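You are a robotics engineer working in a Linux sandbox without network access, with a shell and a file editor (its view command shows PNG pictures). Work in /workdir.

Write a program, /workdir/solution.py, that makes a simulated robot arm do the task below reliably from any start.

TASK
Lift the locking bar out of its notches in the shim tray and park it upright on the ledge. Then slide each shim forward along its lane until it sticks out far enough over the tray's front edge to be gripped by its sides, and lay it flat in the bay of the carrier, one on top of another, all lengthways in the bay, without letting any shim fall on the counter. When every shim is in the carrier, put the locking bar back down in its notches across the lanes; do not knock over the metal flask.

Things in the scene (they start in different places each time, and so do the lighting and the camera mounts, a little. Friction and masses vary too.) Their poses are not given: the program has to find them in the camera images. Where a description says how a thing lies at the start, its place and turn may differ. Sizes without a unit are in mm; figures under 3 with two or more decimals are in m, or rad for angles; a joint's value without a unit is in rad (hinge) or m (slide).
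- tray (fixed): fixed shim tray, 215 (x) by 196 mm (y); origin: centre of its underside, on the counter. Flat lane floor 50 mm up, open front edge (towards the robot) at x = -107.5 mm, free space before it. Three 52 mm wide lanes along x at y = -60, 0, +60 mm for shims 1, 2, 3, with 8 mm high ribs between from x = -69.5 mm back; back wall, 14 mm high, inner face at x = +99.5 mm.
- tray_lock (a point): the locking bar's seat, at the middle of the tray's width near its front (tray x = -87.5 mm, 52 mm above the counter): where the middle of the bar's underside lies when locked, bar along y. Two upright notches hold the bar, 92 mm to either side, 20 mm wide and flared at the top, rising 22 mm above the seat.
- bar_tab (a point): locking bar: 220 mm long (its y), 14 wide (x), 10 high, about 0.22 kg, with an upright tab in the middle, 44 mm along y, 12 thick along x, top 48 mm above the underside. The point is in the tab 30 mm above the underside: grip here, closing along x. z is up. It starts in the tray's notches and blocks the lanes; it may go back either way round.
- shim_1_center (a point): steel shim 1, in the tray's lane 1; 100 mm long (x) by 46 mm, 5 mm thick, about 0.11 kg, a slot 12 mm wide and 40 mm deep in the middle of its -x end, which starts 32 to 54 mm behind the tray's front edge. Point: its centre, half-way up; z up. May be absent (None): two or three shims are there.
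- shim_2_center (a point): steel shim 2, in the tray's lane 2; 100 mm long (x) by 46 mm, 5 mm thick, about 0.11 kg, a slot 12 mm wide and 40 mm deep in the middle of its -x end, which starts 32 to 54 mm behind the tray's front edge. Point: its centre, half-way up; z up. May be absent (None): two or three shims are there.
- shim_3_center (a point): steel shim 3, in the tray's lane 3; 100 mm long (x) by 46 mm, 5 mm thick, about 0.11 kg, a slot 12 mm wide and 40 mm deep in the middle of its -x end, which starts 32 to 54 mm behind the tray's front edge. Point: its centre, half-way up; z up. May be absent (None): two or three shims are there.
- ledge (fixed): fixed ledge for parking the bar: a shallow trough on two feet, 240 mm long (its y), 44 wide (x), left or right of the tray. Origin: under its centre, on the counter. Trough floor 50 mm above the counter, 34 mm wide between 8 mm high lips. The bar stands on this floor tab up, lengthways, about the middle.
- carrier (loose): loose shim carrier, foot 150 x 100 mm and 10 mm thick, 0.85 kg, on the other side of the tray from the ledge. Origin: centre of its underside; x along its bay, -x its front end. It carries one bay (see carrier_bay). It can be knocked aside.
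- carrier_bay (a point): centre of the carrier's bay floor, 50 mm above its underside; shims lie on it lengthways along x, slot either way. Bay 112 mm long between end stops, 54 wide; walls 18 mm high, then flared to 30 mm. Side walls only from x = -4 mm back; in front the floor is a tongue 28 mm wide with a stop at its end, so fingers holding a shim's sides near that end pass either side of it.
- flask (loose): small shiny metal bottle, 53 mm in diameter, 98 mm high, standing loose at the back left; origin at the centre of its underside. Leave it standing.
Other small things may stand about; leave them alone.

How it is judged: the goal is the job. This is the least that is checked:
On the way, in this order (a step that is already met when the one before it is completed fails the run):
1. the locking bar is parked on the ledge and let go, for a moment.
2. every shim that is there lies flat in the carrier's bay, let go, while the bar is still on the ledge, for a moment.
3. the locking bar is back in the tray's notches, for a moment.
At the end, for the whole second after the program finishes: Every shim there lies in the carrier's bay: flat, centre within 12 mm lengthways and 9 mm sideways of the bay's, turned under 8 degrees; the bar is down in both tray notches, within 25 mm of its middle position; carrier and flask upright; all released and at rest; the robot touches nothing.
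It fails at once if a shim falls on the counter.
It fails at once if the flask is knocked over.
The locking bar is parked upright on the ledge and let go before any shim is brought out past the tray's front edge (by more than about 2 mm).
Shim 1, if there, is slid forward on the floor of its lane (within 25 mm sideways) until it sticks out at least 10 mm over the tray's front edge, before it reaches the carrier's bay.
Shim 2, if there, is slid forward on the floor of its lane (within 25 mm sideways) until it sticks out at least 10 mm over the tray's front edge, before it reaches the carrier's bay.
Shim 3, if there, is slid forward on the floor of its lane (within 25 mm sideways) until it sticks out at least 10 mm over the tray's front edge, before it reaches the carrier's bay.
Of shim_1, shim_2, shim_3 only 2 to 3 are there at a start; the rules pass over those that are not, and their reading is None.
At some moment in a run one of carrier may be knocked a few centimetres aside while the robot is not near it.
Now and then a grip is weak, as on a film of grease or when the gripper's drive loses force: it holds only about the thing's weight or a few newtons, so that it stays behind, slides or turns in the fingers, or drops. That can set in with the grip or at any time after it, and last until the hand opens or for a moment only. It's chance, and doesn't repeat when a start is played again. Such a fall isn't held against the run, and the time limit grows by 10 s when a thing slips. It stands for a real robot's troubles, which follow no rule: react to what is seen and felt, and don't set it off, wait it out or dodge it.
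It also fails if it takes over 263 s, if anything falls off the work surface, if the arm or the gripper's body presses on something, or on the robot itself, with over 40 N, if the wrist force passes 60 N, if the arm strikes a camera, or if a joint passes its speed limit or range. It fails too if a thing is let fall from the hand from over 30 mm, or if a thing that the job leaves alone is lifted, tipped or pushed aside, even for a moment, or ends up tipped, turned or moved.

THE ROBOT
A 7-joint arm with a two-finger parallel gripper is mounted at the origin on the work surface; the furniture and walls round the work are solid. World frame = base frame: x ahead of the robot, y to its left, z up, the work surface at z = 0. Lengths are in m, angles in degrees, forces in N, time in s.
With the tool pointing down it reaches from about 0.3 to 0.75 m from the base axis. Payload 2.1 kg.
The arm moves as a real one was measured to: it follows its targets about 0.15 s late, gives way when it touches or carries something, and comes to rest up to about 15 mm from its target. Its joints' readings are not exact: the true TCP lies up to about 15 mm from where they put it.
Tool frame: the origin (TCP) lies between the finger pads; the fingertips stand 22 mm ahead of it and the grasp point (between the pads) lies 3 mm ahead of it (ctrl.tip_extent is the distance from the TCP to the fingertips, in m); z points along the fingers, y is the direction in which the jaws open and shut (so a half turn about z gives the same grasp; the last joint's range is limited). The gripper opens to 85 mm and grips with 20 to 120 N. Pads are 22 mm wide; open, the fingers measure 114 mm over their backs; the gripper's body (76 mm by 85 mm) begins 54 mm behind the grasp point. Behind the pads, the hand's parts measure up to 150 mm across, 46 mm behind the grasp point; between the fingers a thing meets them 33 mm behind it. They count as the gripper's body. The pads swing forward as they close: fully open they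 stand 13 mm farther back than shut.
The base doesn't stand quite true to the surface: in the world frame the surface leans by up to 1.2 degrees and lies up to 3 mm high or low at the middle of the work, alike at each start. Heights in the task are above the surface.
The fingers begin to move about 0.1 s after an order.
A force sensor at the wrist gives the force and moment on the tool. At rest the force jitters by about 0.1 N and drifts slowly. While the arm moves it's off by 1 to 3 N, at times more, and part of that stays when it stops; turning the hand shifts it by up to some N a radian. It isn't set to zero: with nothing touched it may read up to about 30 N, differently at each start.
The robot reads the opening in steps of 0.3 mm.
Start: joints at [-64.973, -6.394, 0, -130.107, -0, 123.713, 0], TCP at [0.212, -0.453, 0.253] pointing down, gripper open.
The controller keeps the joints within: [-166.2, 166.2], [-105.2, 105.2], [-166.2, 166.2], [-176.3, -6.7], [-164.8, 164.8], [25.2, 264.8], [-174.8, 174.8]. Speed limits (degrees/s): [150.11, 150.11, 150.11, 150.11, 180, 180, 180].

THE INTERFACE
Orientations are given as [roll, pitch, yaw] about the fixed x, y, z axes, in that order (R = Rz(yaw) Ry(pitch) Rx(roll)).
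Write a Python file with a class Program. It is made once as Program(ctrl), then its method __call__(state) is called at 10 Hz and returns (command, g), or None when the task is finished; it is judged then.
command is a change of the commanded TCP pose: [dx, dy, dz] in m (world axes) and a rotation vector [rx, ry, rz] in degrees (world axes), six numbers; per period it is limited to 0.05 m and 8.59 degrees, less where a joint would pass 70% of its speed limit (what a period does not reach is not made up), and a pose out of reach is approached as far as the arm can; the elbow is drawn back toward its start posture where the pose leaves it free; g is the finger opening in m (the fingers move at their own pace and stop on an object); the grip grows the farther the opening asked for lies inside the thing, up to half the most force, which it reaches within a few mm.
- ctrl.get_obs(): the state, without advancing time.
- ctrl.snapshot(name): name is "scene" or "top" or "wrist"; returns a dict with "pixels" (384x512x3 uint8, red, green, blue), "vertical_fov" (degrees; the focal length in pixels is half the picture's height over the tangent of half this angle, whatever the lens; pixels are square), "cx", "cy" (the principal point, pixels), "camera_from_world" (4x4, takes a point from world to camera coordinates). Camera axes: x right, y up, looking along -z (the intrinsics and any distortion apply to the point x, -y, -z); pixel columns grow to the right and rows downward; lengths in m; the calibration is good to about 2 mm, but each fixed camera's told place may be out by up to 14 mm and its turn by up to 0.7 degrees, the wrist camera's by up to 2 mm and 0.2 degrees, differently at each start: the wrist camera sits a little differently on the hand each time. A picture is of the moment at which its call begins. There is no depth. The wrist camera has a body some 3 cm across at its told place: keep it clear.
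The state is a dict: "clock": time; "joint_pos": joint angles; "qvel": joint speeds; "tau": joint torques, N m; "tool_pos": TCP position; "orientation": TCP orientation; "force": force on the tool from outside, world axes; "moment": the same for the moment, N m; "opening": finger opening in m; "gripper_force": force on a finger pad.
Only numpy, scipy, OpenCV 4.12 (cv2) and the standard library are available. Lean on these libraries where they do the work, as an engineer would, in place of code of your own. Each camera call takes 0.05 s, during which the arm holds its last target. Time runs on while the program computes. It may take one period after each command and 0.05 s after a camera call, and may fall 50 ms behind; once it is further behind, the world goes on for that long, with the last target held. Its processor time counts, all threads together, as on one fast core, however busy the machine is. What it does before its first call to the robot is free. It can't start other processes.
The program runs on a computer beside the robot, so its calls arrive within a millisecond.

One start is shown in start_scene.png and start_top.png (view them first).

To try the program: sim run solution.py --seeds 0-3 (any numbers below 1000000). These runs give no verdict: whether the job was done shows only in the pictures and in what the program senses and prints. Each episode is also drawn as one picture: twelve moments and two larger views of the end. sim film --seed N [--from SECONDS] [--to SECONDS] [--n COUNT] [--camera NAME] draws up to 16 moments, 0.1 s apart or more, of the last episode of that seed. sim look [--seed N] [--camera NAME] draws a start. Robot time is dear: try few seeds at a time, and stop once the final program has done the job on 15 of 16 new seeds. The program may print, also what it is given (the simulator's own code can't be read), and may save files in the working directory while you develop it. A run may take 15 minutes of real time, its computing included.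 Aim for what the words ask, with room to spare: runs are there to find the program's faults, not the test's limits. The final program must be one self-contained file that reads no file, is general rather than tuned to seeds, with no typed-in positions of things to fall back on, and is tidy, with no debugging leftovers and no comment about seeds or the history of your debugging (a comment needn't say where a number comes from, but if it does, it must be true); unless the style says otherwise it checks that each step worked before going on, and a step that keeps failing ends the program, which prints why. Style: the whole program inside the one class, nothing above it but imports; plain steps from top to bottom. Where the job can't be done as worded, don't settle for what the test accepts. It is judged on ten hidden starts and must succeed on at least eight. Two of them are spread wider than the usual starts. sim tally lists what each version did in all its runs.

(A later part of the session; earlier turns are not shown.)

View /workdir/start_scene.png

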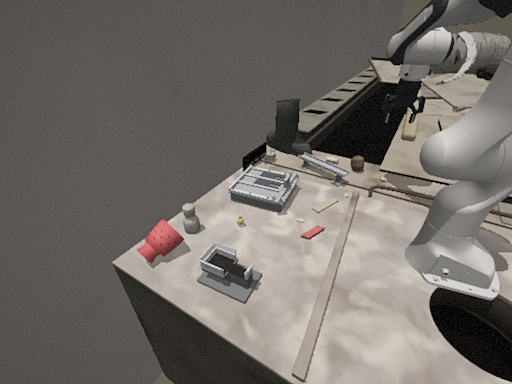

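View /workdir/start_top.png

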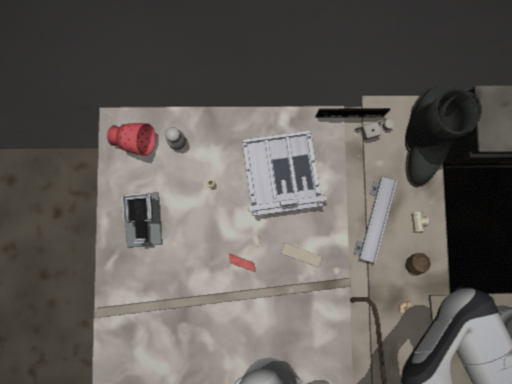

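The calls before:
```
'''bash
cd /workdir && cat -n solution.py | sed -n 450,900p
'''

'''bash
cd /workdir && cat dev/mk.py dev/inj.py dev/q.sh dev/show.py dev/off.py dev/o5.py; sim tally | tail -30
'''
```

```text
   450	        if self.lies_in_bay(self.shim):
   451	            self.shim = None
   452	
   453	    def lay_shim_back(self):
   454	        """Stands a dangling shim's far end in its lane and, with a loose grip, swings it down flat."""
   455	        self.shim = self.overhanging(self.lane)
   456	        end = self.shim @ self.shim_grip()
   457	        start = self.tray @ self.frame(-0.05, self.lane, self.relative(self.tray, end)[2, 3])
   458	        height = yield from self.lower(self.frame(z=0.012) @ start, touch=3.0)
   459	        self.jaws = self.SHIM_WIDTH - 0.0005
   460	        lever = self.SHIM_LENGTH - self.SHIM_GRIP
   461	        for angle in np.linspace(np.arcsin(np.clip((height + 0.012) / lever, 0.2, 1)), 0.15, 4):
   462	            yield from self.move(end @ self.frame(lever * (1 - np.cos(angle)), 0, lever * np.sin(angle)),
   463	                                 speed=0.05, precision=None, press=6.0)
   464	        yield from self.lower(end)
   465	        yield from self.release(self.SHIM_OPEN)
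   466	        yield from self.rise(self.CARRY)
   467	
   468	    # ------------------------------------------------------------------ finding what fell
   469	    def find_changes(self, models):
   470	        """Takes the arm back to its start and returns likely poses of the models, near where the
   471	        thing was last held, among what differs from the first top picture."""
   472	        self.jaws = self.WIDE_OPEN
   473	        yield from self.rise(self.home[2, 3])
   474	        yield from self.move(self.home)
   475	        view = self.look_for_fallen("top")
   476	        change = cv2.merge([view[colour] - self.first_view[colour] for colour in ("red", "blue", "cool")])
   477	        changed = np.abs(cv2.blur(change, (3, 3))).max(2) > 0.07
   478	        view["usable"] *= cv2.dilate(changed.astype(np.float32), np.ones((5, 5)))
   479	        middle = self.frame(*self.last_held[:2, 3], 0.02)
   480	        fits = [fit for model in models for fit in self.locate_from_above(model, view, middle, 0.17, range(0, 360, 4))]
   481	        return [pose for pose, share in sorted(fits, key=lambda fit: -fit[1])[:3] if share > 0.35]
   482	
   483	    def look_for_fallen(self, camera="wrist"):
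   484	        """A picture with the shims that still wait in their lanes masked out."""
   485	        view = self.look(camera)
   486	        for _, in_tray in self.waiting:
   487	            self.mask_out(view, self.tray @ in_tray, [(-54, 54, -26, 26, -3, 3)])
   488	        return view
   489	
   490	    def inspect_fallen(self, models, rough):
   491	        """Which of the models lies near a rough pose, at any height and slope, and its pose."""
   492	        self.jaws = self.WIDE_OPEN
   493	        rough = self.level(rough, self.tray)
   494	        rough[2, 3] = self.tray[2, 3]
   495	        lengthways = self.frame(yaw=0 if models[0] is self.shim_model else 90)
   496	        yield from self.move(self.facing_out(self.frame(z=0.2) @ rough @ lengthways) @ self.frame(0.02))
   497	        view, fits = self.look_for_fallen(), []
   498	        turns = [turn + half for turn in range(-9, 10, 3) for half in (0, 180)]
   499	        for model in models:
   500	            tilt = [6 if axis in model["slopes"] else 0.3 for axis in ("roll", "pitch")]
   501	            guesses = self.spread(rough, z=(0.002, 0.027, 0.052, 0.075), yaw=turns, **model["slopes"])
   502	            pose, share = self.locate(model, view, guesses, 0.05, height=0.015, tilt=tilt, cell=0.002, count=8)
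   503	            fits.append((share, pose, model, tilt))
   504	        share, pose, model, tilt = max(fits, key=lambda fit: fit[0])
   505	        if share < 0.55:
   506	            return None, None
   507	        yield from self.move(self.facing_out(self.frame(z=0.15) @ self.level(pose, self.tray) @ lengthways))
   508	        guesses = self.spread(pose, z=(-0.006, 0, 0.006), **{axis: (-6, 0, 6) for axis in model["slopes"]})
   509	        pose, share = self.locate(model, self.look_for_fallen(), guesses, 0.015, height=0.01, tilt=tilt, count=4)
   510	        return (model, pose) if share > 0.65 else (None, None)
   511	
   512	    # ------------------------------------------------------------------ motion
   513	    def hand(self):
   514	        return self.frame(*self.state["tool_pos"], *self.state["orientation"][::-1]) @ self.frame(roll=180)
   515	
   516	    def load(self):
   517	        return self.state["force"] - self.free_force
   518	
   519	    def tick(self, goal, gain=0.0, press=None):
   520	        """One period towards a goal vector. The trim integrates away the error that friction and
   521	        sag leave; with press, it gives way upward rather than bear down with more than that."""
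   522	        if self.held_width is not None:
   523	            self.last_held = self.hand()
   524	            if self.state["opening"] < self.held_width - 0.006:
   525	                self.held_width, self.held_boxes = None, []
   526	                raise InterruptedError("the fingers lost their hold")
   527	        error = 0.6 * self.goals[0] + 0.4 * self.goals[1] - self.vector(self.hand())
   528	        step = gain * self.limited(error, 0.003, 1.0)
   529	        if press and self.load()[2] > press:
   530	            step[2] = 0.0003 * (self.load()[2] - press)
   531	        self.trim = self.limited(self.trim + step, 0.02, 4.0)
   532	        self.goals = self.goals[1:] + [goal]
   533	        before, self.sent = self.sent, goal + self.trim
   534	        turn = Rotation.from_matrix(self.frame(*self.sent)[:3, :3] @ self.frame(*before)[:3, :3].T)
   535	        yield np.r_[(self.sent - before)[:3], turn.as_rotvec(degrees=True)], self.jaws
   536	
   537	    def move(self, pose, speed=0.3, precision=0.005, press=None, fade=0.85):
   538	        """A smooth straight move, then a short wait until the hand is within precision of the pose."""
   539	        start, end = self.goals[-1], self.reachable(pose)
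   540	        length, angle = np.linalg.norm((end - start)[:3]), np.abs(end - start)[3:].max()
   541	        count = int(10 * max(1.5 * length / speed, 1.5 * angle / 70, np.sqrt(10 * length))) + 1
   542	        force = self.state["force"]
   543	        for u in np.arange(1, count + 1) / count:
   544	            self.check(np.linalg.norm(self.state["force"] - force) < 20, "the hand ran into something")
   545	            self.trim *= 1.0 if press else fade
   546	            yield from self.tick(start + (end - start) * u * u * (3 - 2 * u), 0.25 if press else 0.0, press)
   547	        for waited in range(15 if precision else 0):
   548	            if waited >= 3 and np.abs(end - self.vector(self.hand()))[:2 if press else 3].max() < precision:
   549	                break
   550	            yield from self.tick(end, 0.35 if waited >= 2 else 0.0, press)
   551	
   552	    def rise(self, height):
   553	        """Straight up. The joints' friction changes sign on the way up, and so must the trim."""
   554	        goal = self.goals[-1].copy()
   555	        if height > goal[2]:
   556	            goal[2] = height
   557	            if self.goals[-1][2] <= self.goals[0][2]:
   558	                self.trim = self.limited(-self.trim, 0.005, 1.0)
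   559	                self.trim[2] = 0.004
   560	            yield from self.move(self.frame(*goal), speed=0.12, precision=None, fade=1.0)
   561	
   562	    def lower(self, pose, touch=None, depth=0.01, track=None):
   563	        """Sinks steadily to the pose or, with touch, until that force is felt, at most depth beyond it.
   564	        Returns how far above the pose the hand stopped. track gives a fresh pose now and then."""
   565	        target, forces = self.reachable(pose), []
   566	        while True:
   567	            gap = self.state["tool_pos"][2] - target[2]
   568	            forces.append(self.state["force"])
   569	            self.free_force = np.median(forces[:15], 0)
   570	            if self.load()[2] > (touch or 5.0) or gap < (-depth if touch else 0.0023):
   571	                break
   572	            self.check(np.linalg.norm(self.load()) < 20, "the hand ran into something")
   573	            if track and len(forces) % 5 == 0 and gap > 0.02:
   574	                target = self.reachable(track())
   575	            goal = self.goals[-1] + self.limited(target - self.goals[-1], 0.003, 2.0)
   576	            goal[2] = self.goals[-1][2] - np.interp(gap, [0.008, 0.02], [0.001, 0.0022])
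   577	            yield from self.tick(goal, np.array([0.35, 0.35, 0.0, 0.35, 0.35, 0.35]))
   578	        goal = self.goals[-1].copy()
   579	        goal[2] = self.state["tool_pos"][2]
   580	        self.goals, self.trim = [goal] * 3, self.sent - goal
   581	        return gap
   582	
   583	    def halt(self):
   584	        """Makes the present pose the goal."""
   585	        self.goals = [self.vector(self.hand())] * 3
   586	        self.trim = self.limited(self.sent - self.goals[-1], 0.003, 1.0)
   587	
   588	    def back_off(self):
   589	        if self.held_width is None and self.state["opening"] > 0.005 and self.jaws == 0.0:
   590	            yield from self.release(self.state["opening"] + 0.02)
   591	        yield from self.rise(self.CARRY)
   592	
   593	    def grip(self, width, boxes):
   594	        """Shuts the fingers on a thing of known width; boxes are what it then hides from the camera.
   595	        The pads swing down as they close, so they close gently."""
   596	        self.last_held = self.hand()
   597	        while self.jaws > width:
   598	            self.jaws -= 0.003
   599	            yield np.zeros(6), self.jaws
   600	        self.jaws, openings = 0.0, []
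   601	        while len(openings) < 2 or (openings[-2] - openings[-1] > 0.001 and len(openings) < 15):
   602	            yield np.zeros(6), self.jaws
   603	            openings.append(self.state["opening"])
   604	        if abs(openings[-1] - width) > 0.004:
   605	            yield from self.release(width + 0.02)
   606	            raise InterruptedError(f"the fingers shut to {1e3 * openings[-1]:.0f} mm, not {1e3 * width:.0f}")
   607	        self.held_width, self.held_boxes = width, boxes
   608	
   609	    def put_back(self, grasp, opening):
   610	        yield from self.lower(grasp)
   611	        yield from self.release(opening)
   612	        self.set_down = True
   613	        raise InterruptedError("the grip was weak, so the thing was put down again")
   614	
   615	    def firm(self):
   616	        return self.state["gripper_force"] > self.FIRM
   617	
   618	    def release(self, opening):
   619	        self.jaws, self.held_width, self.held_boxes = min(opening, self.WIDE_OPEN), None, []
   620	        for _ in range(6):
   621	            yield np.zeros(6), self.jaws
   622	
   623	    # ------------------------------------------------------------------ geometry
   624	    @staticmethod
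   625	    def frame(x=0.0, y=0.0, z=0.0, yaw=0.0, pitch=0.0, roll=0.0):
   626	        """A pose from a position and angles in degrees."""
   627	        pose = np.eye(4)
   628	        pose[:3, :3] = Rotation.from_euler("xyz", [roll, pitch, yaw], degrees=True).as_matrix()
   629	        pose[:3, 3] = x, y, z
   630	        return pose
   631	
   632	    @staticmethod
   633	    def vector(pose):
   634	        """x, y, z, yaw, pitch, roll of a hand pose, the yaw within a half turn of the arm's bearing."""
   635	        yaw, pitch, roll = Rotation.from_matrix(pose[:3, :3]).as_euler("ZYX", degrees=True)
   636	        bearing = np.degrees(np.arctan2(pose[1, 3], pose[0, 3]))
   637	        return np.r_[pose[:3, 3], bearing + (yaw - bearing + 180) % 360 - 180, pitch, roll]
   638	
   639	    def reachable(self, pose):
   640	        """The pose's vector, brought within the arm's reach and the last joint's range."""
   641	        goal = self.vector(pose)
   642	        bearing = np.degrees(np.arctan2(goal[1], goal[0]))
   643	        goal[:2] *= min(1.0, (0.81 - 0.3 * goal[2]) / np.hypot(*goal[:2]))
   644	        goal[3] = np.clip(goal[3], bearing - 165, bearing + 165)
   645	        return goal
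   646	
   647	    @staticmethod
   648	    def limited(vector, length, angle):
   649	        bound = np.repeat([length, angle], 3)
   650	        return np.clip(vector, -bound, bound)
   651	
   652	    @staticmethod
   653	    def apply(pose, points):
   654	        return np.asarray(points) @ pose[:3, :3].T + pose[:3, 3]
   655	
   656	    @staticmethod
   657	    def relative(base, pose):
   658	        return np.linalg.inv(base) @ pose
   659	
   660	    @staticmethod
   661	    def distance(pose, other):
   662	        return np.linalg.norm((pose - other)[:2, 3])
   663	
   664	    @staticmethod
   665	    def heading(pose):
   666	        return np.degrees(np.arctan2(pose[1, 0], pose[0, 0]))
   667	
   668	    def level(self, pose, base):
   669	        """The pose with the tilt of base."""
   670	        result = base @ self.frame(yaw=self.heading(pose) - self.heading(base))
   671	        result[:3, 3] = pose[:3, 3]
   672	        return result
   673	
   674	    def facing_out(self, pose):
   675	        """Of a hand pose and its half turn, the one nearer the middle of the last joint's range."""
   676	        return pose if pose[:2, 0] @ pose[:2, 3] > 0 else pose @ self.frame(yaw=180)
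   677	
   678	    def spread(self, pose, x=(0,), y=(0,), z=(0,), yaw=(0,), pitch=(0,), roll=(0,)):
   679	        return [pose @ self.frame(*offset) for offset in itertools.product(x, y, z, yaw, pitch, roll)]
   680	
   681	    # ------------------------------------------------------------------ edge models
   682	    @staticmethod
   683	    def edges(corners, z, shade, step, z_facing=None):
   684	        """Samples along a line of corners with the thing on its left. Each row holds a point, its
   685	        outward normal, the shade (+1 lighter inside, -1 darker inside, 0 either) and the height
   686	        at which the edge shows when the camera is on its outer side."""
   687	        corners, rows = np.array(corners, float), []
   688	        for a, b in zip(corners, corners[1:]):
   689	            length = np.linalg.norm(b - a)
   690	            count = max(1, round(length / step))
   691	            for u in (np.arange(count) + 0.5) / count:
   692	                x, y = a + u * (b - a)
   693	                rows.append([x / 1e3, y / 1e3, z / 1e3, (b - a)[1] / length, (a - b)[0] / length, 0,
   694	                             shade, (z if z_facing is None else z_facing) / 1e3])
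   695	        return np.array(rows)
   696	
   697	    def build_models(self):
   698	        """Each model has its edges and their usual height, the boxes that may hide them, the slopes
   699	        at which it may lie after a fall, and the colour that sets it off best against the warm
   700	        counter: blue if light, red if dark, cool (their ratio) if alike, or steel (blue and cool)."""
   701	        edges = self.edges
   702	
   703	        def model(colour, height, parts, solids=(), **slopes):
   704	            return dict(colour=colour, height=height / 1e3, edges=np.vstack(parts), solids=solids, slopes=slopes)
   705	
   706	        def box(x0, x1, y0, y1):
   707	            return [(x0, y0), (x1, y0), (x1, y1), (x0, y1), (x0, y0)]
   708	
   709	        ribs = [edges([(99.5, y1), (-69.5, y1)], 58, 1, 6) for y1 in (-86, -26, 34, 98)]
   710	        ribs += [edges([(-69.5, y0), (99.5, y0)], 58, 1, 6) for y0 in (-98, -34, 26, 86)]
   711	        ribs += [edges([(-69.5, y + 4), (-69.5, y - 4)], 58, 1, 0.8) for y in (-30, 30)]
   712	        circle = np.linspace(0, 2 * np.pi, 17)
   713	        screws = [edges(np.c_[x + 3.4 * np.cos(circle), y + 3.4 * np.sin(circle)], 58.5, -1, 2)
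   714	                  for x in (-50, 20, 90) for y in (-92, 92)]
   715	        self.tray_model = model("blue", 58, ribs + screws + [
   716	            edges(box(99.5, 107.5, -98, 98), 64, 1, 5), edges([(-107.5, 84), (-107.5, -84)], 50, 1, 4)])
   717	
   718	        self.ledge_model = model("blue", 55, [
   719	            edges([(22, -120), (22, 120)], 58, 1, 4, 46), edges([(-22, 120), (-22, -120)], 58, 1, 4, 46),
   720	            edges([(22, 120), (-22, 120)], 50, 1, 1.5), edges([(-22, -120), (22, -120)], 50, 1, 1.5)])
   721	
   722	        self.standing_bar_model = model("cool", 10, [edges(box(-7, 7, -110, 110), 10, 1, 3, 0)], roll=(-13, 0, 13))
   723	        self.toppled_bar_model = model("steel", 13, [
   724	            edges([(10, -22), (48, -22), (48, 22), (10, 22)], 13, 0, 1.3),
   725	            edges([(10, 26), (10, 110), (0, 110), (0, -110), (10, -110), (10, -26)], 14, 0, 5)],
   726	            roll=(-13, 0, 13), pitch=(0, -18))
   727	        self.bar_ends_model = model("cool", 10, [
   728	            edges([(7, 104), (7, 110), (-7, 110), (-7, 104)], 10, 1, 0.6),
   729	            edges([(-7, -104), (-7, -110), (7, -110), (7, -104)], 10, 1, 0.6)])
   730	
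   731	        rims = [edges(box(*sides), z, 1, 4) for sides, z in (
   732	            ((-4, 56, 27, 30), 68), ((-4, 56, -30, -27), 68), ((56.3, 59.5, -27, 27), 68),
   733	            ((-4, 64, 35.7, 39), 80), ((-4, 64, -39, -35.7), 80), ((64.5, 67.7, -30, 30), 80))]
   734	        stop_and_foot = [edges(box(-59.5, -56.3, -14, 14), 68, 1, 1.5), edges(box(-68, -64.7, -14, 14), 80, 1, 1.5),
   735	                         edges(box(-75, 75, -50, 50), 9, -1, 2.5, 0)]
   736	        walls = [edges([(-4, -27), (56, -27), (56, 27), (-4, 27)], 50, -1, 2, 68)]
   737	        tongue = [edges([(-56, 14), (-56, -14)], 50, -1, 2, 68), edges([(-56, -14), (-4, -14), (-4, -27)], 50, -1, 2),
   738	                  edges([(-4, 27), (-4, 14), (-56, 14)], 50, -1, 2)]
   739	        solids = [(-4, 60, -30, 30, 11, 49), (-60, -4, -13, 13, 11, 49), (-66, -61, -13, 13, 70, 78),
   740	                  (-4, 64, 31, 38, 70, 78), (-4, 64, -38, -31, 70, 78), (60, 67, -30, 30, 70, 78)]
   741	        self.loaded_carrier_model = model("red", 50, stop_and_foot + walls + rims, solids)
   742	        self.empty_carrier_model = model("red", 50, stop_and_foot + walls + tongue, solids)
   743	
   744	        outline = [(-50, -23), (50, -23), (50, 23), (-50, 23), (-50, 6), (-10, 6), (-10, -6), (-50, -6), (-50, -23)]
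   745	        self.shim_model = model("red", 0, [edges(outline, 2.5, -1, 2.5, -2.5)], pitch=(-30, -15, 0, 15, 30), roll=(0,))
   746	        self.bay_shim_model = model("red", 0, [edges(outline, 2.5, 0, 2.5)])
   747	        self.held_shim_model = model("red", 0, [
   748	            edges(outline[3:5], 2.5, 0, 1, -2.5), edges(outline[7:9], 2.5, 0, 1, -2.5),
   749	            edges(outline[5:7], 2.5, 0, 0.6, -2.5), edges(outline[4:6], 2.5, -1, 2, -2.5),
   750	            edges(outline[6:8], 2.5, -1, 2, -2.5)])
   751	
   752	    # ------------------------------------------------------------------ vision
   753	    def look(self, camera="wrist", mask_held=True):
   754	        """A picture with its camera and a mask of the pixels that the hand leaves free. Taking
   755	        logarithms gives an edge the same contrast in shadow as in light."""
   756	        self.state = self.ctrl.get_obs()
   757	        shot = self.ctrl.snapshot(camera)
   758	        pixels, to_camera = shot["pixels"], np.diag([1.0, -1, -1, 1]) @ shot["camera_from_world"]
   759	        focal = pixels.shape[0] / 2 / np.tan(np.radians(shot["vertical_fov"] / 2))
   760	        lens = np.array([[focal, 0, shot["cx"]], [0, focal, shot["cy"]], [0, 0, 1]])
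   761	        red, green, blue = cv2.split(np.log(cv2.GaussianBlur(pixels.astype(np.float32), (0, 0), 0.7) + 8))
   762	        view = dict(matrix=lens @ to_camera[:3], eye=np.linalg.inv(to_camera)[:3, 3],
   763	                    red=red, green=green, blue=blue, cool=1.5 * (blue - red), steel=2.5 * blue - 1.5 * red,
   764	                    usable=np.zeros_like(red))
   765	        view["usable"][5:-5, 5:-5] = 1
   766	        if camera == "wrist":
   767	            jaw = 500 * self.state["opening"]
   768	            tip = -23 + 13 * (jaw / 42.5) ** 2
   769	            boxes = [(-12, 12, jaw, jaw + 13, tip, 50), (-12, 12, -jaw - 13, -jaw, tip, 50),
   770	                     (-18, 18, jaw + 4, 75, tip + 38, 60), (-18, 18, -75, -jaw - 4, tip + 38, 60),
   771	                     (-9, 40, -75, 75, 51, 90)]
   772	            self.mask_out(view, self.hand(), boxes + (self.held_boxes if mask_held else []))
   773	        return view
   774	
   775	    def mask_out(self, view, pose, boxes):
   776	        for box in boxes:
   777	            corners = np.array(list(itertools.product(*np.reshape(box, (3, 2))))) / 1e3
   778	            outline = self.project(view, self.apply(pose, corners)).round().astype(np.int32)
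   779	            cv2.fillConvexPoly(view["usable"], cv2.convexHull(outline), 0)
   780	
   781	    @staticmethod
   782	    def project(view, points):
   783	        homogeneous = points @ view["matrix"][:, :3].T + view["matrix"][:, 3]
   784	        return homogeneous[..., :2] / homogeneous[..., 2:]
   785	
   786	    @staticmethod
   787	    def sample(image, pixels):
   788	        return cv2.remap(image, pixels.astype(np.float32), None, cv2.INTER_LINEAR, borderMode=cv2.BORDER_REPLICATE)
   789	
   790	    def visible_edges(self, model, pose, view):
   791	        """World points, outward normals and shades of the edges that the thing itself does not hide."""
   792	        rows, eye = model["edges"], self.apply(np.linalg.inv(pose), view["eye"])
   793	        points = rows[:, :3].copy()
   794	        facing = np.sum((eye - points) * rows[:, 3:6], 1) > 0
   795	        points[facing, 2] = rows[facing, 7]
   796	        keep = np.ones(len(rows), bool)
   797	        for box in model["solids"]:
   798	            cuts = (np.reshape(box, (3, 2)) / 1e3 - eye[:, None]) / (points - eye + 1e-9)[..., None]
   799	            enter, leave = cuts.min(2).max(1), cuts.max(2).min(1)
   800	            keep &= (enter > leave) | (enter > 1)
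   801	        return self.apply(pose, points[keep]), rows[keep, 3:6] @ pose[:3, :3].T, rows[keep, 6]
   802	
   803	    def refit_tray(self, view):
   804	        """Follows the few millimetres by which the tray seems to move as the arm's posture changes."""
   805	        tray, share = self.locate(self.tray_model, view, [self.tray], 0.009, height=0.002, turn=0.3, cell=0.001)
   806	        if share > 0.45:
   807	            self.tray = tray
   808	
   809	    def locate_from_above(self, model, view, middle, reach, turns):
   810	        """The likeliest poses in the top picture, with their shares, best first."""
   811	        poses = self.search(model, view, self.spread(middle, yaw=turns), reach, 0.003, 3)
   812	        fits = [self.refine(model, view, pose, [0.01, 0.01, 0.001, 0.001, 0.001, 0.1]) for pose in poses]
   813	        return sorted(fits, key=lambda fit: -fit[1])
   814	
   815	    def locate(self, model, view, guesses, reach, height=0.0004, tilt=0.05, turn=3.0, cell=0.0015, count=1):
   816	        """The best fit within reach of one of the guesses, and the share of its edges found.
   817	        height (m), tilt and turn (degrees) say how far a guess may be out in those."""
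   818	        slack = np.r_[0.01, 0.01, height, np.radians(np.broadcast_to(tilt, 2)), np.radians(turn)]
   819	        poses = self.search(model, view, guesses, reach, cell, count)
   820	        return max((self.refine(model, view, pose, slack) for pose in poses), key=lambda fit: fit[1])
   821	
   822	    def search(self, model, view, guesses, reach, cell, count):
   823	        """Warps the picture onto a level plane, slides each guess over it, and returns the few
   824	        poses at which the model's edges run best with the picture's."""
   825	        radius = int(1.15 * np.linalg.norm(model["edges"][:, :2], axis=1).max() / cell) + 6
   826	        half = (np.broadcast_to(reach, 2) / cell).astype(int)
   827	        grid = np.dstack(np.meshgrid(*[np.arange(-h - radius, h + radius + 1) * cell for h in half], [0.0]))
   828	        found, fields = [], {}
   829	        for guess in guesses:
   830	            centre = guess[:3, 3] + [0, 0, model["height"]]
   831	            if tuple(centre) not in fields:
   832	                fields[tuple(centre)] = self.edge_field(view, model["colour"], centre + grid)
   833	            points, normals, shades = self.visible_edges(model, guess, view)
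   834	            rays = points - view["eye"]
   835	            flat = view["eye"] + rays * (centre[2] - view["eye"][2]) / rays[:, 2:] - centre
   836	            col, row = np.clip(np.round(flat[:, :2] / cell).astype(int) + radius, 0, 2 * radius).T
   837	            nx, ny = normals[:, 0], normals[:, 1]
   838	            template = np.zeros((2 * radius + 1, 2 * radius + 1, 4), np.float32)
   839	            np.add.at(template, (row, col), np.c_[-shades * nx, -shades * ny, (nx * nx - ny * ny) / 2, nx * ny])
   840	            _, score, _, place = cv2.minMaxLoc(cv2.matchTemplate(fields[tuple(centre)], template, cv2.TM_CCORR))
   841	            found.append((score, self.frame(*(np.array(place) - half) * cell) @ guess))
   842	        best = []
   843	        for _, pose in sorted(found, key=lambda item: -item[0]):
   844	            if all(np.linalg.norm((pose - other)[:3, 3]) > 0.015 or np.abs(pose - other)[:3, :3].max() > 0.2
   845	                   for other in best):
   846	                best.append(pose)
   847	            if len(best) == count:
   848	                break
   849	        return best
   850	
   851	    def edge_field(self, view, colour, grid):
   852	        """The picture's edge direction at a grid of world points, as its single and doubled angle."""
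   853	        pixels = self.project(view, grid)
   854	        plan = cv2.GaussianBlur(self.sample(view[colour], pixels), (0, 0), 0.8)
   855	        gx, gy = cv2.Sobel(plan, -1, 1, 0) / 8, cv2.Sobel(plan, -1, 0, 1) / 8
   856	        size = np.hypot(gx, gy) + 1e-6
   857	        weight, cos, sin = self.sample(view["usable"], pixels) * size / (size + 0.04), gx / size, gy / size
   858	        return cv2.merge([weight * cos, weight * sin, weight * (cos * cos - sin * sin), weight * 2 * cos * sin])
   859	
   860	    def refine(self, model, view, pose, slack):
   861	        """Pulls the model's edges onto the picture's by robust least squares. slack is how far the
   862	        pose may be out along (m) and about (rad) its axes. Returns the pose and the share found."""
   863	        moved, offsets = np.zeros(6), np.arange(-6, 6.01, 0.25)
   864	        for span in (4.0, 3.0, 2.0, 1.5, 1.2, 1.2):
   865	            points, normals, shades = self.visible_edges(model, pose, view)
   866	            free = self.sample(view["usable"], self.project(view, points)[None])[0] > 0.5
   867	            if free.sum() < 20:
   868	                return pose, 0.0
   869	            points, normals, shades = points[free], normals[free], shades[free, None]
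   870	            pixels = self.project(view, points)
   871	            along = self.project(view, points + 1e-3 * np.cross(pose[:3, 2], normals)) - pixels
   872	            across = along[:, ::-1] * [-1, 1] / np.linalg.norm(along, axis=1, keepdims=True)
   873	            profile = self.sample(view[model["colour"]], pixels[:, None] + offsets[:, None] * across[:, None])
   874	            fall = profile[:, :-4] - profile[:, 4:]
   875	            fall = np.where(shades == 0, np.abs(fall), fall * shades)
   876	            peaks = (fall >= np.roll(fall, 1, 1)) & (fall >= np.roll(fall, -1, 1)) & (fall > 0.02)
   877	            merit = peaks * fall / (np.abs(fall) + 0.05) * np.exp(-0.5 * (offsets[2:-2] / span) ** 2)
   878	            miss, weight = offsets[2:-2][merit.argmax(1)], merit.max(1)
   879	            axes = pose[:3, :3].T
   880	            motions = list(axes) + [np.cross(axis, points - pose[:3, 3]) for axis in axes]
   881	            jacobian = np.column_stack([np.sum((self.project(view, points + 1e-4 * motion) - pixels) * across, 1) / 1e-4
   882	                                        for motion in motions])
   883	            prior, change = np.diag(4 / np.square(slack)), np.zeros(6)
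   884	            for _ in range(4):
   885	                robust = weight / (1 + (2.5 * (miss - jacobian @ change) / span) ** 2)
   886	                change = np.linalg.solve(jacobian.T @ (jacobian * robust[:, None]) + prior,
   887	                                         jacobian.T @ (robust * miss) - prior @ moved)
   888	            moved += change
   889	            pose = pose @ self.frame(*change[:3], *np.degrees(change[:2:-1]))
   890	        found = (weight > 0.15) & (np.abs(miss - jacobian @ change) < 1.3)
   891	        return pose, found.sum() / max(len(found), 0.3 * len(free))
```

```text
# builds dev/run.py = solution + logging wrapper (+ optional extra mixin file)
import sys
src=open('/workdir/solution.py').read().replace('class Program:','class Base:')
extra=open(sys.argv[1]).read() if len(sys.argv)>1 else 'Mid=Base\n'
open('/workdir/dev/run.py','w').write(src+'\n'+extra+'''
import pickle,time,sys
np.set_printoptions(precision=2,suppress=True,linewidth=170)
class Spy:
    def __init__(s,c,o): s.c=c;s.o=o;s.tip_extent=c.tip_extent;s.get_obs=c.get_obs
    def snapshot(s,n):
        r=s.c.snapshot(n);s.o.px=r['pixels'];return r
class Program(Mid):
    def __init__(s,c):
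        s.px=None;c=Spy(c,s);s.L=[];s.V=[];s.F=[];s.id=time.time_ns()//1000%10**11;super().__init__(c);print('ID',s.id)
    def where(s):
        g=s.steps;n=[]
        while g is not None and hasattr(g,'gi_code'): n.append(g.gi_code.co_name);g=g.gi_yieldfrom
        return '/'.join(n[1:])
    def __call__(s,st):
        try: r=super().__call__(st)
        except Exception:
            import traceback;traceback.print_exc(file=sys.stdout);r=None
        s.L.append(dict(st,goal=s.goals[-1],trim=s.trim.copy(),meas=s.vector(s.hand()),jaws=s.jaws,where=s.where()))
        if r is None or st['clock']>258:
            s.look();s.look('top');s.look('scene')
            pickle.dump((s.L,s.V,s.F),open('/workdir/data/run_%d.pkl'%s.id,'wb'));return None
        return r
    def note(s,*a): print('%.1f'%s.state['clock'],s.where().split('/')[-1] if 0 else '',*a)
    def lower(s,pose,*a,**k):
        g=yield from super().lower(pose,*a,**k)
        if VERB: s.note('   lowered',sys._getframe(1).f_code.co_name,'gap %.1f'%(g*1e3),s.load())
        return g
    def tab_edge(s):
        r=super().tab_edge()
        if VERB>1: s.note('   tab %.1f'%(r*1e3),round(s.state['gripper_force']))
        return r
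    def inspect_bay(s):
        r=yield from super().inspect_bay()
        s.note('   bay',None if r is None else s.dv(s.relative(s.bay(),r)),round(s.F[-1][3],2))
        return r
    def locate_seated_bar(s,v):
        r=super().locate_seated_bar(v);s.note('   bar',s.dv(s.relative(s.tray@s.frame(*s.SEAT),r[0])),round(r[1],2));return r
    def shim_in_hand(s):
        r=super().shim_in_hand()
        if VERB>1 or r is None: s.note('   in hand',r is not None,s.dv(s.relative(s.hand(),s.F[-1][2])),round(s.F[-1][3],2),round(s.state['gripper_force']))
        return r
    def dv(s,T): return np.r_[T[:3,3]*1e3,Rotation.from_matrix(T[:3,:3]).as_euler('ZYX',degrees=True)].round(1)
    def look(s,camera='wrist',*a,**k):
        v=super().look(camera,*a,**k);v['i']=len(s.V);s.V.append(dict({k:v[k] for k in('matrix','eye')},pixels=s.px,t=s.state['clock'],cam=camera,handpose=s.hand(),st=s.state));return v
    def locate(s,m,v,*a,**k):
        p,sh=super().locate(m,v,*a,**k);n=[k for k,x in vars(s).items() if x is m];n=n[0] if n else '?'
        s.F.append((v['i'],n,p,sh,s.project(v,s.visible_edges(m,p,v)[0])))
        if VERB>2 or (sh<.6 and VERB): print('%.1f'%s.state['clock'],'v%d'%v['i'],n,s.dv(p),round(sh,2))
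        return p,sh
VERB=%s
'''.replace('VERB=%s','VERB='+str(__import__('os').environ.get('VERB','1'))))
import os,glob,json
class Mid(Base):
    """dev only: imitates slips by overriding the finger command"""
    def __init__(s,c):
        s.plan=[]
        for f in sorted(glob.glob('/workdir/dev/q/*.json')):
            try: os.rename(f,f+'.used');s.plan=json.load(open(f+'.used'));break
            except OSError: pass
        print('PLAN',s.plan);s.n=0;s.was=False;s.t0=0;s.act=None
        super().__init__(c)
    def __call__(s,st):
        r=super().__call__(st)
        if r is None: return r
        h=s.held_width is not None
        if h and not s.was: s.n+=1;s.t0=st['clock']
        s.was=h
        for p in s.plan:
            if h and s.act is None and p[0]==s.n and st['clock']-s.t0>=p[1]:
                s.plan.remove(p);s.act=[p,st['clock'],st['opening']];print('%.1f INJECT'%st['clock'],p,s.where(),st['tool_pos']);break
        if s.act:
            p,t,g=s.act
            if r[1]>0 or st['clock']-t>p[3]-.01: s.act=None
            else:
                r=(r[0],g+p[2]/1e3)
                if st['clock']-t<.8: print('      ',round(st['opening']*1e3,1),round(st['gripper_force'],1))
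        return r
rm -f /workdir/dev/q/*; i=0; for p in "$@"; do echo "$p" > /workdir/dev/q/$i.json; i=$((i+1)); done
import sys;sys.path.insert(0,'/workdir/dev')
from u import *
import os
def load(i):
    f=sorted(glob.glob('/workdir/data/run_*%s*'%i),key=os.path.getmtime)[-1];return pickle.load(open(f,'rb'))
if __name__=='__main__':
    L,V,F=load(sys.argv[1]);a=sys.argv[2]
    if a=='log':
        for l in L:
            if float(sys.argv[3])<=l['clock']<=float(sys.argv[4]): print('%.1f'%l['clock'],(l['meas'][:3]*1e3).round(1),((l['meas']-l['goal'])*[1e3,1e3,1e3,1,1,1]).round(1),(l['trim'][:3]*1e3).round(1),l['force'].round(1),l['moment'].round(2),round(l['opening']*1e3,1),round(l['gripper_force'],1),l['where'][-40:])
    else:
        idx=eval(a);out=[]
        for i in idx:
            i%=len(V);im=V[i]['pixels'][...,::-1].copy()
            for j,n,p,sh,uv in F:
                if j==i:
                    for u in uv: cv2.circle(im,tuple(np.round(u).astype(int)),0,{'s':(0,255,0),'b':(255,0,0)}.get(n[0],(0,0,255)),-1)
            cv2.putText(im,'v%d t=%.1f'%(i,V[i]['t']),(5,20),0,.6,(0,255,255),2);out.append(im)
        c=4 if len(out)>9 else 3
        while len(out)%c: out.append(out[0]*0)
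        cv2.imwrite('/workdir/m.png',np.vstack([np.hstack(out[i:i+c]) for i in range(0,len(out),c)]))
import sys;sys.path.insert(0,'/workdir');sys.path.insert(0,'/workdir/dev')
from show import *
import time
from solution import Program
np.set_printoptions(precision=1,suppress=True,linewidth=170)
class C:
    tip_extent=.022
    def set(s,v):
        s.st=v['st'];K,R,t=cv2.decomposeProjectionMatrix(v['matrix'])[:3];K/=K[2,2]
        T=np.eye(4);T[:3]=np.linalg.inv(K)@v['matrix']
        s.sh=dict(pixels=v['pixels'],cx=K[0,2],cy=K[1,2],vertical_fov=np.degrees(2*np.arctan(192/K[0,0])),camera_from_world=np.diag([1,-1,-1,1.])@T)
    def get_obs(s): return s.st
    def snapshot(s,n): return s.sh
def mk(V):
    c=C();c.set(V[0]);return c,Program(c)
def d(T): return np.r_[T[:3,3]*1e3,Rot.from_matrix(T[:3,:3]).as_euler('ZYX',degrees=True)]
from off import *
for f in sorted(glob.glob('../data/run_*'))[:8]:
    L,V,F=pickle.load(open(f,'rb'));c,P=mk(V);P.waiting=[];P.move=lambda *a,**k: iter(())
    ol=P.locate;res=[]
    def loc(m,v,*a,**k):
        t=time.time();r=ol(m,v,*a,**k);res.append('%.2f(%.1fs)'%(r[1],time.time()-t));return r
    P.locate=loc;P.tray=[x[2] for x in F if x[1]=='tray_model' and x[0]>0][0]
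    views=[(2,P.tray@P.frame(*P.SEAT))]+[(x[0],x[2]) for x in F if x[1]=='bar_model' and x[2][1,3]<-.2][:1]
    for i,r in views:
        c.set(V[i]);g=P.inspect_fallen([P.standing_bar_model,P.toppled_bar_model],r);list(g);res.append('|')
    print(f[-15:-4],*res)
version 1, dev/snap.py: 1 runs, on seeds 0; peak wrist force 0 N, highest fall 0 mm, largest shift of a thing to be left alone 0 mm
version 2, dev/ex1.py: 1 runs, on seeds 0; peak wrist force 14 N, highest fall 0 mm, largest shift of a thing to be left alone 0 mm
version 3, dev/run.py: 1 runs, on seeds 0; peak wrist force 6 N, highest fall 2 mm, largest shift of a thing to be left alone 0 mm
version 4, dev/run.py: 4 runs, on seeds 1-4; peak wrist force 20 N, highest fall 8 mm, largest shift of a thing to be left alone 8 mm
version 5, dev/run.py: 3 runs, on seeds 1-3; peak wrist force 0 N, highest fall 0 mm, largest shift of a thing to be left alone 0 mm
version 6, dev/run.py: 3 runs, on seeds 1-3; peak wrist force 7 N, highest fall 0 mm, largest shift of a thing to be left alone 8 mm
version 7, dev/run.py: 3 runs, on seeds 5-7; peak wrist force 20 N, highest fall 44 mm, largest shift of a thing to be left alone 0 mm
version 8, dev/run.py: 8 runs, on seeds 8-15; peak wrist force 7 N, highest fall 771 mm, largest shift of a thing to be left alone 74 mm
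version 9, dev/run.py: 4 runs, on seeds 3-4,6,13; peak wrist force 36 N, highest fall 80 mm, largest shift of a thing to be left alone 74 mm
version 10, dev/run.py: 4 runs, on seeds 4,6,9,12; peak wrist force 30 N, highest fall 33 mm, largest shift of a thing to be left alone 178 mm
The program as it stands hasn't run.
```

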